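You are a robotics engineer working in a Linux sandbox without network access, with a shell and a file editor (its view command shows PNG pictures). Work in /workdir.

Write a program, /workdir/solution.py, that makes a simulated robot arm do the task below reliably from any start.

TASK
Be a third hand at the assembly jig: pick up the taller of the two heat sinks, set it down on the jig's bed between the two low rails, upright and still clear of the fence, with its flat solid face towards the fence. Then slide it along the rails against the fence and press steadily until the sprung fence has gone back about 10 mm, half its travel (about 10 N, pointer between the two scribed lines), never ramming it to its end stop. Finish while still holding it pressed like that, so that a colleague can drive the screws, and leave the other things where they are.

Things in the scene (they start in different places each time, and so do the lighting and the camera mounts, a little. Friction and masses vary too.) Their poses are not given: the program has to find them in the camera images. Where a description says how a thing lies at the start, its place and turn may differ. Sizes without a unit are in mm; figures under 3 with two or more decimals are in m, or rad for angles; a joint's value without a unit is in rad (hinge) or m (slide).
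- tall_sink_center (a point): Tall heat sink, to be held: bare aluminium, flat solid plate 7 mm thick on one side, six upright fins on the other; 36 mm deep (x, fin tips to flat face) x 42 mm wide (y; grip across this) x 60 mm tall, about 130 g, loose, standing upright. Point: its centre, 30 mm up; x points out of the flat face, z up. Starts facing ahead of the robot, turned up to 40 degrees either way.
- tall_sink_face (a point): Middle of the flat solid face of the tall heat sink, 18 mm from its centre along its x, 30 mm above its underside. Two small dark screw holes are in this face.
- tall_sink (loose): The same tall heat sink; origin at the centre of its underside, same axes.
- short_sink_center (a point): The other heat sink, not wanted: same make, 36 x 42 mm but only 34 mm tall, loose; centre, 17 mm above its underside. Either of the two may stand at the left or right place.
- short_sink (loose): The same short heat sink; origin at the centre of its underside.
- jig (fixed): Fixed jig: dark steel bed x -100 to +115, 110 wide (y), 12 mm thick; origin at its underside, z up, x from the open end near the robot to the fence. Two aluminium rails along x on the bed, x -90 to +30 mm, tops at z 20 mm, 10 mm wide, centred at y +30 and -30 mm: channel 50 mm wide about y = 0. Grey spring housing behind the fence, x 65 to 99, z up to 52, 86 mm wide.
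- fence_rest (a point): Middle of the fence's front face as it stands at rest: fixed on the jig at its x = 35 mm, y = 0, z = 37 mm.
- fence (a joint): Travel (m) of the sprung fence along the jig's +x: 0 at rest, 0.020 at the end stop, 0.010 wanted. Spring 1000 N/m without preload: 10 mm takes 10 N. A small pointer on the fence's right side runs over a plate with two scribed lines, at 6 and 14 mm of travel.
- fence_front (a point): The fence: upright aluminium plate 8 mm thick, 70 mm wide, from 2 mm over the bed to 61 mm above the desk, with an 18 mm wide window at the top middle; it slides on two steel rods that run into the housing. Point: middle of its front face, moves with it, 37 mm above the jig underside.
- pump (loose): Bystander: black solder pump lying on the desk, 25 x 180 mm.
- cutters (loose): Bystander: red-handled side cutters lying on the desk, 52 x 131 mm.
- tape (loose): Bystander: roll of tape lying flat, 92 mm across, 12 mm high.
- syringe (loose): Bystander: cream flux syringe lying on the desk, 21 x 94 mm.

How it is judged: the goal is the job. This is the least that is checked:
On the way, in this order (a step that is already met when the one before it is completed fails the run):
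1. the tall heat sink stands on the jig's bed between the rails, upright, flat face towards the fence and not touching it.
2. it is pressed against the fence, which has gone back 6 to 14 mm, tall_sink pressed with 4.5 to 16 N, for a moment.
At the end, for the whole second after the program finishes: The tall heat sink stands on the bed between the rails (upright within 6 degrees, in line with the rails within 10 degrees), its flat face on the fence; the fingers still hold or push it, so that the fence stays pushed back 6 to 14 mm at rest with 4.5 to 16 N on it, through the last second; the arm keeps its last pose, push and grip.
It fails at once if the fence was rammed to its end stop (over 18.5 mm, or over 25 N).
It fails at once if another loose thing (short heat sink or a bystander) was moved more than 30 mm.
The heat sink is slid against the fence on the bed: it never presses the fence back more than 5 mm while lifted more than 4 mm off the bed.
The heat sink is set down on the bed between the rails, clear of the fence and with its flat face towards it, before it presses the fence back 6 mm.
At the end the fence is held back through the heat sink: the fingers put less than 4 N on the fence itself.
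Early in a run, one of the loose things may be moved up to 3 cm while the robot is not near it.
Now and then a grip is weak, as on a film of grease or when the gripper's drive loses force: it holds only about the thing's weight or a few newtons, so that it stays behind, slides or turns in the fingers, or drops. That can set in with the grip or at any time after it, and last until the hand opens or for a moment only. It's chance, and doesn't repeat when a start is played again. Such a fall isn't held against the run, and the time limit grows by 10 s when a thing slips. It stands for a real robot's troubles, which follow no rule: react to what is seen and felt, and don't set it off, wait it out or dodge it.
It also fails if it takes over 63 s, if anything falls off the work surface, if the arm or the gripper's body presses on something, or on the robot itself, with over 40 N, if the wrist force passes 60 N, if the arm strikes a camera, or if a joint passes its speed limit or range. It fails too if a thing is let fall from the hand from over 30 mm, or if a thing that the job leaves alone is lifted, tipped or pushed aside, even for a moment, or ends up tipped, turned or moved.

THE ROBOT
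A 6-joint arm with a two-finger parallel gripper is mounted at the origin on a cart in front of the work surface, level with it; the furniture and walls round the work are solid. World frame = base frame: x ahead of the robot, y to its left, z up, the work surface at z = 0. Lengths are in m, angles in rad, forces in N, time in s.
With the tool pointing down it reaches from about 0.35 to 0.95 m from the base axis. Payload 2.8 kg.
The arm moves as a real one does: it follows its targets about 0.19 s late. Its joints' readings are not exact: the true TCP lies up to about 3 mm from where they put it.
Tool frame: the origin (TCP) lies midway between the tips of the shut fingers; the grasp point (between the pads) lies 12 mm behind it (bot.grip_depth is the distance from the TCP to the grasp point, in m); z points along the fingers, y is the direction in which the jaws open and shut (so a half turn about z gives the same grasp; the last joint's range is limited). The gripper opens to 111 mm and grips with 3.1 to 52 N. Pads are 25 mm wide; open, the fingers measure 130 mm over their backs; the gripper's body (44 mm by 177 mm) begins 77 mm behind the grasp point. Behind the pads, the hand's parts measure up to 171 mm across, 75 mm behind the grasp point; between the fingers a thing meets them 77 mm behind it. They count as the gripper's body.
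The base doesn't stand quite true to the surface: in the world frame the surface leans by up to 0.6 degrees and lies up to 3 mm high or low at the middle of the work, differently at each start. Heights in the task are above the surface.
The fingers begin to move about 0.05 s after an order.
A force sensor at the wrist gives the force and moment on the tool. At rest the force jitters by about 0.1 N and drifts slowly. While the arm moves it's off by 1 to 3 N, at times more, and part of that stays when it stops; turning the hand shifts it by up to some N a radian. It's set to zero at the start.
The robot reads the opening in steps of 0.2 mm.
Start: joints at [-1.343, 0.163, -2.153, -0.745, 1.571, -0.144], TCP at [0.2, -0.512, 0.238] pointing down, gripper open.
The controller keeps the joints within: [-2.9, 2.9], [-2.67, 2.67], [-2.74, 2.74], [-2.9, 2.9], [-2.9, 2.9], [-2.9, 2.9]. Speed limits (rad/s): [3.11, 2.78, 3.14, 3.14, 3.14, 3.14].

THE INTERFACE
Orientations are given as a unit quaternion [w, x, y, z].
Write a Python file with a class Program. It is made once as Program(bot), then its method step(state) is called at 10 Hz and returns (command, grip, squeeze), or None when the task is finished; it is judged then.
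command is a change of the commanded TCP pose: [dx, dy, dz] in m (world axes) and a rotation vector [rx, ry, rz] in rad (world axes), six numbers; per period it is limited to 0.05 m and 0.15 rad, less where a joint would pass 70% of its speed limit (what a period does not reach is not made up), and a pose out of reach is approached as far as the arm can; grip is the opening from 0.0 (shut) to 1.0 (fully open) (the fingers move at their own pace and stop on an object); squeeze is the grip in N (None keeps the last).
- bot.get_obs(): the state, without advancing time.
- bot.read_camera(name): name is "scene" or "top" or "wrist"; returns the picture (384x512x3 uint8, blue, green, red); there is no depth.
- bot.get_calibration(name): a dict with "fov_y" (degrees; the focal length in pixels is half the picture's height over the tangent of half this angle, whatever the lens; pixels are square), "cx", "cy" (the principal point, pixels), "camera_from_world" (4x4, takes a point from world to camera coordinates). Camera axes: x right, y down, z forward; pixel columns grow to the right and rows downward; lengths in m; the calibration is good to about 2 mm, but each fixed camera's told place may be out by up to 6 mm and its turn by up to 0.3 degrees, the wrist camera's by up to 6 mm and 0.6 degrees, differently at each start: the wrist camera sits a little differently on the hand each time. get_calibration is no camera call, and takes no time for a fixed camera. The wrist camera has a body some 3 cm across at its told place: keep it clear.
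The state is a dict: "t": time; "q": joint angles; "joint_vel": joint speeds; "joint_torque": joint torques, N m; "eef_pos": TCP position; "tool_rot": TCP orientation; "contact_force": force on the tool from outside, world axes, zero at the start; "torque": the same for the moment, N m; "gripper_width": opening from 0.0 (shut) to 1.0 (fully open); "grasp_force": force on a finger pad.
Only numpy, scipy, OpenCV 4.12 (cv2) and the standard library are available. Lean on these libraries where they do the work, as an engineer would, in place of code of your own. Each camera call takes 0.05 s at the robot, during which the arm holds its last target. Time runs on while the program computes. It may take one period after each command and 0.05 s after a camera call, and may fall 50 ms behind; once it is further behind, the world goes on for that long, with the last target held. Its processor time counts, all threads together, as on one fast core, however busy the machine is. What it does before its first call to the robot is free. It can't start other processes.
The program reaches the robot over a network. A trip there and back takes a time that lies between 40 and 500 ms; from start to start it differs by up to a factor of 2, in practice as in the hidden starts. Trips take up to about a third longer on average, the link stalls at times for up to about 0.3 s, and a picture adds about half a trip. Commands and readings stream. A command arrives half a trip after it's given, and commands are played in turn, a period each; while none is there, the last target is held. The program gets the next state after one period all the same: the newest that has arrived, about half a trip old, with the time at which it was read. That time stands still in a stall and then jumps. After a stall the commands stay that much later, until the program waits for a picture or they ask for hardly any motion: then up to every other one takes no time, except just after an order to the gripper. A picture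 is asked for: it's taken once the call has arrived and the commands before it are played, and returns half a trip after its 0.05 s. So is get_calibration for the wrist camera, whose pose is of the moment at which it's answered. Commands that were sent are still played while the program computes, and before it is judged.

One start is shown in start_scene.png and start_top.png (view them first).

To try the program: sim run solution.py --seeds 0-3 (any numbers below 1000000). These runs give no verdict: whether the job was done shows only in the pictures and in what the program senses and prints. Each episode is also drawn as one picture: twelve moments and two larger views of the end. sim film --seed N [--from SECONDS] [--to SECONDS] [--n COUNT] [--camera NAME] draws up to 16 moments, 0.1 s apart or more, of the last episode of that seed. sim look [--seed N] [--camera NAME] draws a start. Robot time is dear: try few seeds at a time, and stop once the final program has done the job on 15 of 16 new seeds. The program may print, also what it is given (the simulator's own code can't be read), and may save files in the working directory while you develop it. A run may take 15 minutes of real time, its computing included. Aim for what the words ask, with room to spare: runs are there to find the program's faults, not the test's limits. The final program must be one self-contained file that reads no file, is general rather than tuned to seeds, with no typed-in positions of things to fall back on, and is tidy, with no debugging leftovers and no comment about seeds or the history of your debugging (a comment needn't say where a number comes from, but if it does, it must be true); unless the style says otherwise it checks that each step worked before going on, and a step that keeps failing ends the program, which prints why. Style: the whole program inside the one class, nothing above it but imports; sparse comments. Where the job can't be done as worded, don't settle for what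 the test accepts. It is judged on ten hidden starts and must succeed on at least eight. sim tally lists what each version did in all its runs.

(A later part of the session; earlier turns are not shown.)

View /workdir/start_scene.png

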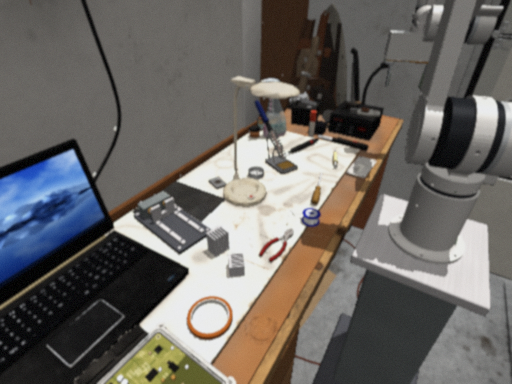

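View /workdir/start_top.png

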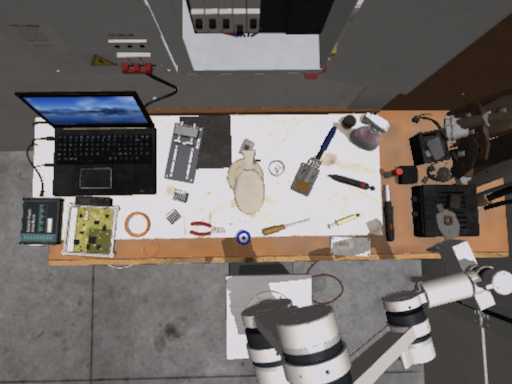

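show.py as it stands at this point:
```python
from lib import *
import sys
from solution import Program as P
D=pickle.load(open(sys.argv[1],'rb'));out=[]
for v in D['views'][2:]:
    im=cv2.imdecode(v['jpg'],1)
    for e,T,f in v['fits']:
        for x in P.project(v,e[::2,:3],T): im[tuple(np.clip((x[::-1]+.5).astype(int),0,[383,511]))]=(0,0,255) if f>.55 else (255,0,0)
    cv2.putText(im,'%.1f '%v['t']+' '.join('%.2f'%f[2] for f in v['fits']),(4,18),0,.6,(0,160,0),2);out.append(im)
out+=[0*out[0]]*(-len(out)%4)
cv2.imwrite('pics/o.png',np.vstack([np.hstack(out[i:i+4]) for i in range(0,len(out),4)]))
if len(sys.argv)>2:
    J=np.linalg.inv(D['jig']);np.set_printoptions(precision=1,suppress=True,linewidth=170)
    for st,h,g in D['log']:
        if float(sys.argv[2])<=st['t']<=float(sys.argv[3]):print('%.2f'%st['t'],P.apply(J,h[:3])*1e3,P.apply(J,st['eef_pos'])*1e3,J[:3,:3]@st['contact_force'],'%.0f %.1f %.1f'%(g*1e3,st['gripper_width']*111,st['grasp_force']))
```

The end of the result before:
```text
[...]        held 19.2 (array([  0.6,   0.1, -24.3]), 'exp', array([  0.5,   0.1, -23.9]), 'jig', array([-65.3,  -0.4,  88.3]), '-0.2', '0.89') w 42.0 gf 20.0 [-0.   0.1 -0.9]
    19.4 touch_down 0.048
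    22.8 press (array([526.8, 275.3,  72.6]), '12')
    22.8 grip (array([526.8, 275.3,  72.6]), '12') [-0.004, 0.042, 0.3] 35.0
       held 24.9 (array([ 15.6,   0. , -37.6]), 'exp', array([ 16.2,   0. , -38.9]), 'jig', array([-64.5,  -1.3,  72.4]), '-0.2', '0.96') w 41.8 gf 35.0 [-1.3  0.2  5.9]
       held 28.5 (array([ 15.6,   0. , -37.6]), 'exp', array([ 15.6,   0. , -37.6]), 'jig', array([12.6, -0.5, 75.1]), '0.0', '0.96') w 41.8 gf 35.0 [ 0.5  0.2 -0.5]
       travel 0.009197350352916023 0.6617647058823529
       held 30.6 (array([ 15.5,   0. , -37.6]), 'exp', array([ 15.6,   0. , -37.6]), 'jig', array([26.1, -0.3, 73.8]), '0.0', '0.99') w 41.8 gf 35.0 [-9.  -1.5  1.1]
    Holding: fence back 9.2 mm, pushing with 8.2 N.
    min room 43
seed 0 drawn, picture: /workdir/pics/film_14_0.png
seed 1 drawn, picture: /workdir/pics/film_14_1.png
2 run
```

```bash
cd /workdir; python3 show.py d/r_1799217792202.pkl 11.5 33
```

View /workdir/pics/o.png

View /workdir/pics/film_14_0.png

```text
11.58 [-222.    92.6   71.8] [-224.3   90.2   82.1] [-0.3 -0.6 -0. ] 58 57.9 0.0
11.68 [-221.5   93.1   69.8] [-224.3   90.2   82.1] [-0.4 -0.4  0.2] 58 57.9 0.0
11.80 [-221.4   93.2   69.3] [-224.7   89.8   80.5] [-0.5 -0.4  0.7] 58 57.9 0.0
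11.90 [-221.4   93.2   68.7] [-224.7   89.7   76.4] [ 0.2 -0.8 -0.1] 58 57.9 0.0
11.99 [-221.4   93.2   66.4] [-223.8   90.7   72.3] [-0.3 -0.4 -0.4] 58 57.9 0.0
12.09 [-221.3   93.2   61.9] [-223.2   91.5   69.4] [-0.1 -0.2 -0.4] 58 57.9 0.0
12.20 [-221.3   93.1   55.7] [-222.5   92.3   68.9] [-0.3 -0.7  0.2] 58 57.9 0.0
12.30 [-221.3   93.1   48.9] [-221.9   93.    69. ] [-1.  -0.2 -0.2] 58 57.9 0.0
12.39 [-221.2   93.1   42.6] [-221.5   93.4   67.5] [-1.2 -0.2 -0.2] 58 57.9 0.0
12.47 [-221.2   93.1   38.1] [-221.5   93.5   64. ] [-1.3 -0.   0.7] 58 57.9 0.0
12.59 [-221.2   93.1   35.8] [-221.6   93.3   56.6] [-1.   0.2 -0.1] 58 57.9 0.0
12.70 [-221.2   93.1   35.3] [-221.8   92.9   48.9] [-0.5 -1.4 -0.1] 58 57.9 0.0
12.79 [-221.2   93.1   35.3] [-221.9   92.7   43.1] [-1.1  0.1 -0.4] 58 57.9 0.0
12.88 [-221.2   93.1   35.3] [-221.9   92.6   39.2] [-0.9 -0.4 -0.2] 58 57.9 0.0
12.99 [-221.2   93.1   35.3] [-221.8   92.7   36.5] [-0.3 -1.   0. ] 58 57.9 0.0
13.09 [-221.2   93.1   35.3] [-221.6   93.    36.1] [-0.3 -0.3 -0.1] 0 57.9 0.0
13.19 [-221.2   93.1   35.3] [-221.4   93.2   36.4] [-0.4 -0.3  0. ] 0 57.9 0.0
13.29 [-221.2   93.1   35.3] [-221.3   93.3   36.5] [-0.6 -0.5 -0.1] 0 57.9 0.0
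13.39 [-221.2   93.1   35.3] [-221.4   93.4   36.5] [-0.3 -0.6  0. ] 0 49.5 0.0
13.47 [-221.2   93.1   35.3] [-221.3   93.4   36.6] [-1.  -0.1  0.3] 0 42.0 20.0
13.59 [-221.2   93.1   35.3] [-221.3   93.4   36.5] [-1.6 -1.8  6.8] 0 42.0 20.0
13.68 [-221.2   93.1   35.8] [-221.3   93.4   36.5] [-1.7 -1.9  7.1] 0 42.0 20.0
14.05 [-221.2   93.1   38.2] [-221.3   93.4   36.6] [-1.8 -1.9  7.1] 0 42.0 20.0
14.14 [-221.2   93.1   42.8] [-221.3   93.4   36.5] [-1.5 -2.   6.9] 0 42.0 20.0
14.23 [-221.3   93.1   49.2] [-221.3   93.4   36.5] [-1.6 -2.1  7.3] 0 42.0 20.0
14.34 [-221.3   93.1   55.6] [-221.3   93.4   36.6] [-1.8 -2.1  7.1] 0 42.0 20.0
14.44 [-221.3   93.2   60.3] [-221.2   93.5   37.2] [-0.6 -0.6 -2.1] 0 42.0 20.0
14.55 [-221.3   93.2   62.6] [-220.5   94.5   41.5] [-0.1 -0.2 -1.9] 0 42.0 20.0
14.64 [-221.4   93.2   63.2] [-220.5   94.6   48.3] [-0.4 -0.9 -1.8] 0 42.0 20.0
14.75 [-221.4   93.2   63.2] [-220.5   94.6   56.5] [-0.6 -0.9 -0.9] 0 42.0 20.0
14.83 [-221.4   93.2   63.2] [-220.6   94.5   61. ] [-1.2 -0.5 -1.5] 0 42.0 20.0
14.94 [-221.4   93.2   63.2] [-220.7   94.    63.7] [-0.7 -0.9 -1.2] 0 42.0 20.0
15.04 [-220.3   92.6   63.2] [-220.7   93.2   63.8] [-0.9 -0.6 -1.4] 0 42.0 20.0
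15.38 [-216.2   90.2   63.2] [-221.1   92.5   63. ] [-0.7 -0.7 -1.3] 0 42.0 20.0
15.48 [-207.9   85.4   63.3] [-221.1   92.6   63.4] [-1.  -0.6 -0.9] 0 42.0 20.0
15.57 [-196.5   78.8   63.4] [-221.    92.8   63.8] [-0.3 -0.7 -1.2] 0 42.0 20.0
15.68 [-184.1   71.7   63.5] [-219.8   92.    63.9] [ 0.3 -0.2 -1.4] 0 42.0 20.0
15.78 [-171.7   64.5   63.6] [-215.9   88.8   63.2] [-0.4  0.4 -1.4] 0 42.0 20.0
15.88 [-159.3   57.3   63.7] [-209.    83.3   62.6] [ 0.2  0.5 -1.5] 0 42.0 20.0
15.97 [-146.9   50.2   63.8] [-201.4   77.8   62.2] [-1.1  0.4 -2.3] 0 42.0 20.0
16.08 [-134.5   43.    63.9] [-186.9   71.    63. ] [ 1.  -0.4 -1.4] 0 42.0 20.0
16.18 [-122.1   35.8   64. ] [-174.    64.6   63.6] [-0.6 -1.  -0.4] 0 42.0 20.0
16.28 [-109.7   28.7   64.2] [-161.4   57.8   64. ] [-0.  -1.2 -1.6] 0 42.0 20.0
16.38 [-97.3  21.5  64.3] [-149.9   51.4   64.2] [-1.1 -2.  -1.5] 0 42.0 20.0
16.47 [-84.9  14.3  64.4] [-138.5   45.    64.3] [-1.6 -0.5 -0.6] 0 42.0 20.0
16.59 [-73.5   7.8  64.5] [-123.    36.2   64.5] [-1.3 -0.9 -2.1] 0 42.0 20.0
16.68 [-65.2   3.   64.5] [-112.5   30.2   64.7] [-2.3 -0.2 -0.9] 0 42.0 20.0
16.78 [-61.1   0.6  64.6] [-101.    23.5   64.7] [-1.3  0.1 -0.9] 0 42.0 20.0
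16.87 [-60.1   0.   64.6] [-91.   17.8  64.8] [ 0.4 -0.5 -0.9] 0 42.0 20.0
16.97 [-60.1   0.   64.6] [-79.5  11.2  65. ] [-0.8 -1.2 -1. ] 0 42.0 20.0
17.07 [-60.1   0.   64.6] [-69.5   5.3  65.2] [ 0.8 -1.  -0.3] 0 42.0 20.0
17.18 [-60.1   0.   64.6] [-63.4   1.7  65.2] [-1.   0.  -1.3] 0 42.0 20.0
17.28 [-60.1   0.   64.6] [-61.1   0.3  65.2] [-0.5 -0.1 -1.2] 0 42.0 20.0
17.38 [-60.1   0.   64.6] [-60.5  -0.   65.1] [-0.4 -0.4 -1.6] 0 42.0 20.0
17.75 [-60.1   0.   64.6] [-60.   -0.2  65.1] [-0.7 -0.5 -1.6] 0 42.0 20.0
17.83 [-60.1   0.   64.6] [-59.9  -0.3  65.2] [-0.8 -0.3 -1.6] 0 42.0 20.0
17.93 [-60.1   0.   64.6] [-59.9  -0.3  65.2] [-0.7 -0.3 -1.5] 0 42.0 20.0
18.05 [-60.1   0.   63.3] [-59.9  -0.3  65.2] [-0.6 -0.4 -1.4] 0 42.0 20.0
18.15 [-60.    0.   60.7] [-59.9  -0.3  65.2] [-0.5 -0.4 -1.4] 0 42.0 20.0
18.25 [-60.   0.  58.] [-59.9  -0.3  65.2] [-0.7 -0.5 -1.3] 0 42.0 20.0
18.35 [-60.    0.   55.4] [-59.8  -0.3  65.2] [-0.5 -0.4 -1.5] 0 42.0 20.0
18.38 [-60.   -0.   52.8] [-59.8  -0.3  65.2] [-0.7 -0.2 -1.2] 0 42.0 20.0
18.54 [-60.   -0.   51.5] [-59.4   0.1  64.8] [-0.9 -0.4 -0.9] 0 42.0 20.0
18.65 [-60.   -0.   51.2] [-59.4   0.   61.9] [-0.9  0.2 -1.9] 0 42.0 20.0
18.73 [-60.   -0.   50.9] [-59.7  -0.3  58.8] [-0.6 -0.  -0.8] 0 42.0 20.0
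18.85 [-60.   -0.   50.6] [-60.   -0.5  55. ] [-0.8  0.2 -1.4] 0 42.0 20.0
18.94 [-60.   -0.   50.3] [-60.1  -0.5  52.9] [ 0.  -0.1 -1.1] 0 42.0 20.0
19.04 [-60.  -0.  50.] [-60.   -0.6  51.8] [-0.4 -0.5 -1.3] 0 42.0 20.0
19.15 [-60.   -0.   49.7] [-59.8  -0.4  51.7] [-0.1 -0.4 -1.1] 0 42.0 20.0
19.24 [-60.   -0.   49.4] [-59.7  -0.3  51.7] [-0.6 -0.1 -1. ] 0 42.0 20.0
19.34 [-60.   -0.   49.1] [-59.7  -0.3  51.4] [-0.4 -0.2 -1.6] 0 42.0 20.0
19.45 [-60.   -0.   48.8] [-59.7  -0.3  50.9] [-0.7 -0.1 -1.1] 0 42.0 20.0
19.55 [-60.   -0.   48.5] [-59.8  -0.4  50.5] [-0.3 -0.2 -1.5] 0 42.0 20.0
19.66 [-60.   -0.   48.2] [-59.8  -0.4  50.2] [-0.6  0.3 -1. ] 0 42.0 20.0
19.73 [-60.   -0.   47.9] [-59.8  -0.4  49.9] [-0.3 -0.  -0.7] 0 42.0 20.0
19.84 [-60.   -0.   47.6] [-59.8  -0.4  49.6] [-0.4 -0.  -1.2] 0 42.0 20.0
19.93 [-60.   -0.   47.3] [-59.8  -0.4  49.3] [-0.5  0.1 -1.2] 0 42.0 20.0
20.05 [-60.  -0.  47.] [-59.7  -0.3  49.1] [-0.7 -0.3  0.1] 0 42.0 20.0
20.14 [-60.  -0.  47.] [-59.5  -0.2  49.1] [-0.9 -0.7  2.6] 58 42.0 20.0
20.26 [-60.  -0.  47.] [-59.3  -0.1  49.1] [-1.2 -0.5  5.6] 58 42.0 20.0
20.35 [-60.  -0.  47.] [-59.2   0.   49.1] [-1.8 -1.   7.6] 58 42.0 20.0
20.45 [-60.  -0.  47.] [-59.2  -0.1  48.7] [-0.6 -0.1 -0.1] 58 45.3 0.0
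20.53 [-60.  -0.  47.] [-59.5  -0.3  48. ] [-0.1 -0.1 -0.2] 58 53.9 0.0
20.65 [-60.  -0.  47.] [-59.5  -0.3  47.8] [-0.2  0.  -0.1] 58 57.7 0.0
20.74 [-60.  -0.  47.] [-59.5  -0.3  47.8] [-0.3 -0.1 -0.3] 58 57.9 0.0
20.84 [-60.2  -0.   46.5] [-59.5  -0.3  47.8] [-0.  -0.2 -0.2] 58 57.9 0.0
21.24 [-61.   -0.   44.6] [-59.5  -0.3  47.8] [-0.3 -0.1 -0.2] 58 57.9 0.0
21.35 [-62.8  -0.1  40.8] [-59.5  -0.3  47.8] [-0.2 -0.2 -0.3] 58 57.9 0.0
21.45 [-65.   -0.1  36. ] [-59.6  -0.4  47.5] [-0.3  0.  -0.6] 58 57.9 0.0
21.55 [-66.7  -0.1  32.2] [-58.   -0.9  48.1] [-1.6  0.4  0.1] 58 57.9 0.0
21.66 [-67.6  -0.1  30.3] [-55.5  -1.9  47.6] [-0.6  0.3 -0.5] 58 57.9 0.0
21.74 [-67.8  -0.1  29.8] [-55.3  -1.9  45.5] [-0.1  0.3  0.4] 58 57.9 0.0
21.84 [-67.8  -0.1  29.8] [-57.8  -2.3  39.7] [0.7 0.6 0.6] 58 57.9 0.0
21.96 [-67.8  -0.1  29.8] [-60.7  -2.7  33.7] [-0.4  1.1 -0.2] 58 57.9 0.0
22.04 [-67.8  -0.1  29.8] [-62.3  -3.1  30.5] [-0.8 -0.2  0.1] 58 57.9 0.0
22.14 [-67.8  -0.1  29.8] [-63.6  -2.7  29.5] [-0.   0.2 -0.5] 58 57.9 0.0
22.15 [-67.8  -0.1  29.8] [-63.8  -2.6  29.5] [-0.5 -0.  -0.9] 58 57.9 0.0
22.32 [-67.8  -0.1  29.8] [-65.8  -1.1  31.1] [-0.3  0.2 -0.3] 0 57.9 0.0
22.44 [-67.8  -0.1  29.8] [-66.5  -0.6  31.3] [-0.5  0.2 -0.4] 0 57.9 0.0
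22.54 [-67.8  -0.1  29.8] [-66.9  -0.3  31.3] [-0.2 -0.1 -0.4] 0 57.9 0.0
22.65 [-67.8  -0.1  29.8] [-67.1  -0.3  31.3] [-0.4 -0.3 -0.2] 0 51.3 0.0
22.74 [-67.8  -0.1  29.8] [-67.2  -0.2  31.4] [-0.5 -0.   1.1] 0 41.8 35.0
22.85 [-67.8  -0.1  29.8] [-67.2  -0.2  31.3] [-0.8  0.2  4.8] 0 41.8 35.0
22.95 [-67.8  -0.1  29.8] [-67.2  -0.3  31.3] [-0.9  0.2  5.7] 0 41.8 35.0
23.32 [-67.8  -0.1  29.8] [-67.2  -0.2  31.3] [-1.   0.1  5.6] 0 41.8 35.0
23.43 [-66.2  -0.1  29.8] [-67.2  -0.2  31.3] [-0.8  0.2  5.6] 0 41.8 35.0
23.54 [-62.8  -0.1  29.8] [-67.2  -0.2  31.3] [-1.   0.2  5.8] 0 41.8 35.0
23.62 [-59.4  -0.1  29.8] [-67.2  -0.3  31.3] [-0.7 -0.   5.5] 0 41.8 35.0
23.74 [-56.   -0.1  29.7] [-67.2  -0.2  31.3] [-0.8  0.1  5.5] 0 41.8 35.0
23.81 [-52.6  -0.1  29.7] [-67.2  -0.3  31.3] [-1.   0.1  5.6] 0 41.8 35.0
23.95 [-49.2  -0.1  29.7] [-66.3   0.4  31.4] [-0.4 -0.9  4. ] 0 41.8 35.0
24.02 [-45.9  -0.1  29.7] [-63.9   1.2  31.3] [-2.4  0.4  4.9] 0 41.8 35.0
24.06 [-42.5  -0.1  29.7] [-62.    1.4  31.3] [-2.   0.2  4.3] 0 41.8 35.0
24.06 [-39.1  -0.1  29.6] [-62.    1.4  31.3] [-2.   0.2  4.3] 0 41.8 35.0
24.35 [-35.7  -0.1  29.6] [-53.    1.   31.3] [-1.4 -0.2  5.5] 0 41.8 35.0
24.42 [-32.3  -0.1  29.6] [-52.4   1.   31.3] [-1.6 -0.3  5.7] 0 41.8 35.0
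24.50 [-28.9  -0.1  29.6] [-51.6   1.1  31.4] [-2.1 -0.8  6. ] 0 41.8 35.0
24.65 [-25.5  -0.1  29.6] [-47.9   1.3  31.4] [-2.6 -0.   6. ] 0 41.8 35.0
24.74 [-22.2  -0.1  29.6] [-45.    1.3  31.3] [-2.6 -1.   5.4] 0 41.8 35.0
24.84 [-18.8  -0.1  29.6] [-41.6   1.3  31.4] [-0.8  0.3  4.6] 0 41.8 35.0
24.93 [-15.4  -0.1  29.5] [-38.8   1.3  31.4] [-2.   0.   4.4] 0 41.8 35.0
25.04 [-12.   -0.1  29.5] [-34.7   1.3  31.4] [-1.6 -0.5  4.7] 0 41.8 35.0
25.14 [-8.6 -0.1 29.5] [-31.    1.2  31.4] [-1.9 -0.7  5.6] 0 41.8 35.0
25.25 [-5.2 -0.1 29.5] [-26.8   1.1  31.4] [-0.6 -1.2  4.9] 0 41.8 35.0
25.32 [-1.9 -0.1 29.5] [-23.9   0.9  31.4] [-2.6 -0.2  7. ] 0 41.8 35.0
25.44 [ 1.5 -0.1 29.6] [-19.8   0.8  31.4] [-2.5 -0.1  7.9] 0 41.8 35.0
25.54 [ 4.9 -0.1 29.6] [-16.4   0.8  31.4] [-2.  -0.4  8. ] 0 41.8 35.0
25.63 [ 8.3 -0.1 29.6] [-13.3   0.8  31.4] [-2.5 -0.5  8.2] 0 41.8 35.0
25.74 [10.  -0.1 29.7] [-9.6  0.8 31.4] [-2.9  0.1  9.2] 0 41.8 35.0
25.78 [10.  -0.1 29.7] [-8.2  0.8 31.4] [-2.6  0.4  8.6] 0 41.8 35.0
25.78 [10.  -0.1 29.7] [-8.2  0.8 31.4] [-2.6  0.4  8.6] 0 41.8 35.0
26.04 [10.  -0.1 29.7] [ 0.5  0.9 31.4] [-2.5 -0.9  8.4] 0 41.8 35.0
26.14 [10.  -0.1 29.7] [ 3.9  0.9 31.5] [-1.5 -0.3  7.1] 0 41.8 35.0
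26.23 [10.  -0.1 29.7] [ 6.2  0.9 31.5] [-2.5 -0.4  7.6] 0 41.8 35.0
26.34 [10.4 -0.1 29.7] [ 8.1  0.8 31.4] [-2.1 -0.5  7.2] 0 41.8 35.0
26.65 [11.4 -0.1 29.7] [ 8.8  0.8 31.4] [-2.3 -0.6  7.4] 0 41.8 35.0
26.76 [12.3 -0.1 29.7] [ 8.8  0.8 31.4] [-2.5 -0.8  7.3] 0 41.8 35.0
26.86 [13.2 -0.1 29.7] [ 8.9  0.8 31.4] [-2.6 -0.5  7.3] 0 41.8 35.0
26.92 [14.2 -0.1 29.7] [ 9.1  0.8 31.5] [-2.3 -0.2  6.8] 0 41.8 35.0
26.92 [15.1 -0.1 29.7] [ 9.1  0.8 31.5] [-2.3 -0.2  6.8] 0 41.8 35.0
27.16 [16.  -0.1 29.7] [10.8  0.8 31.4] [-1.8 -0.5  5.2] 0 41.8 35.0
27.26 [17.  -0.1 29.7] [11.6  0.8 31.4] [-1.4  0.2  4.3] 0 41.8 35.0
27.35 [17.9 -0.1 29.6] [12.1  0.8 31.4] [-1.5  0.   4.4] 0 41.8 35.0
27.46 [18.8 -0.1 29.6] [13.1  0.7 31.4] [-2.8 -0.2  8.2] 0 41.8 35.0
27.55 [19.8 -0.1 29.7] [13.9  0.8 31.4] [-3.9 -0.2  9. ] 0 41.8 35.0
27.66 [20.7 -0.1 29.7] [14.8  0.8 31.4] [-5.  -0.3  9.8] 0 41.8 35.0
27.76 [21.6 -0.1 29.8] [15.7  0.9 31.4] [-6.2 -0.6 10.7] 0 41.8 35.0
27.84 [22.6 -0.1 29.9] [16.4  1.  31.5] [-7.3 -1.1 11.3] 0 41.8 35.0
27.94 [23.5 -0.1 30. ] [17.3  1.  31.4] [-8.1 -1.6 11.7] 0 41.8 35.0
28.06 [24.  -0.1 30.1] [18.2  1.1 31.4] [-8.7 -1.4 12.4] 0 41.8 35.0
28.16 [24.  -0.1 30.1] [19.1  1.1 31.4] [-9.6 -1.3 12.1] 0 41.8 35.0
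28.27 [24.  -0.1 30.1] [19.9  1.1 31.4] [-11.2  -1.5  11.9] 0 41.8 35.0
28.34 [24.  -0.1 30.1] [20.5  1.1 31.5] [-11.5  -1.4  12.6] 0 41.8 35.0
28.42 [24.  -0.1 30.1] [21.1  1.2 31.4] [-12.2  -1.8  13. ] 0 41.8 35.0
28.42 [24.  -0.1 30.1] [21.1  1.2 31.4] [-12.2  -1.8  13. ] 0 41.8 35.0
28.42 [24.  -0.1 30.1] [21.1  1.2 31.4] [-12.2  -1.8  13. ] 0 41.8 35.0
28.76 [24.  -0.1 30.1] [22.   1.2 31.5] [-12.4  -1.8  12.9] 0 41.8 35.0
29.15 [24.  -0.1 30.1] [22.   1.1 31.4] [-12.4  -2.   12.9] 0 41.8 35.0
29.22 [24.4 -0.1 30.2] [22.   1.1 31.5] [-12.4  -1.9  12.5] 0 41.8 35.0
29.33 [25.4 -0.1 30.4] [22.   1.2 31.4] [-12.6  -2.1  13. ] 0 41.8 35.0
29.43 [25.8 -0.1 30.5] [22.   1.1 31.4] [-12.6  -1.8  12.9] 0 41.8 35.0
29.54 [25.8 -0.1 30.5] [22.   1.1 31.4] [-12.6  -1.8  13. ] 0 41.8 35.0
29.64 [25.8 -0.1 30.5] [22.3  1.3 31.4] [-12.1  -3.   12.8] 0 41.8 35.0
29.74 [25.8 -0.1 30.5] [23.   1.3 31.5] [-13.   -1.   12.9] 0 41.8 35.0
29.85 [25.8 -0.1 30.5] [23.4  1.3 31.5] [-13.6  -0.7  12.9] 0 41.8 35.0
30.15 [25.8 -0.1 30.5] [23.5  1.3 31.4] [-14.1  -1.4  13.5] 0 41.8 35.0
30.15 [26.  -0.1 30.6] [23.5  1.3 31.4] [-14.1  -1.4  13.5] 0 41.8 35.0
30.37 [26.2 -0.1 30.8] [23.5  1.3 31.4] [-14.2  -1.3  13.8] 0 41.8 35.0
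30.48 [26.2 -0.1 30.8] [23.5  1.4 31.4] [-14.2  -1.3  13.3] 0 41.8 35.0
30.57 [26.2 -0.1 30.8] [23.5  1.3 31.4] [-14.2  -1.3  13.5] 0 41.8 35.0
30.66 [26.2 -0.1 30.8] [23.5  1.3 31.5] [-13.8  -1.4  13.6] 0 41.8 35.0
30.76 [26.2 -0.1 30.8] [23.6  1.3 31.5] [-14.1  -1.2  13.6] 0 41.8 35.0
30.88 [26.2 -0.1 30.8] [23.5  1.4 31.4] [-14.   -1.3  13.4] 0 41.8 35.0
30.98 [26.2 -0.1 30.8] [23.5  1.3 31.4] [-14.3  -1.5  13.5] 0 41.8 35.0
31.06 [26.2 -0.1 30.8] [23.5  1.3 31.5] [-14.2  -1.3  13.6] 0 41.8 35.0
31.17 [26.2 -0.1 30.8] [23.5  1.3 31.4] [-14.1  -1.3  13.6] 0 41.8 35.0
31.27 [26.2 -0.1 30.8] [23.5  1.3 31.4] [-14.   -1.2  13.3] 0 41.8 35.0
31.37 [26.2 -0.1 30.8] [23.5  1.3 31.4] [-14.1  -1.3  13.5] 0 41.8 35.0
31.48 [26.2 -0.1 30.8] [23.5  1.3 31.4] [-14.1  -1.1  13.6] 0 41.8 35.0
31.57 [26.2 -0.1 30.8] [23.5  1.3 31.4] [-14.2  -1.5  13.5] 0 41.8 35.0
31.68 [26.2 -0.1 30.8] [23.5  1.3 31.4] [-14.2  -1.3  13.5] 0 41.8 35.0
31.77 [26.2 -0.1 30.8] [23.5  1.4 31.5] [-14.   -1.4  13.7] 0 41.8 35.0
31.82 [26.2 -0.1 30.8] [23.5  1.3 31.4] [-13.9  -1.2  13.7] 0 41.8 35.0
31.82 [26.2 -0.1 30.8] [23.5  1.3 31.4] [-13.9  -1.2  13.7] 0 41.8 35.0
32.34 [26.2 -0.1 30.8] [23.5  1.3 31.4] [-14.   -1.3  13.5] 0 41.8 35.0
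32.45 [26.2 -0.1 30.8] [23.5  1.3 31.4] [-13.9  -1.3  13.3] 0 41.8 35.0
```

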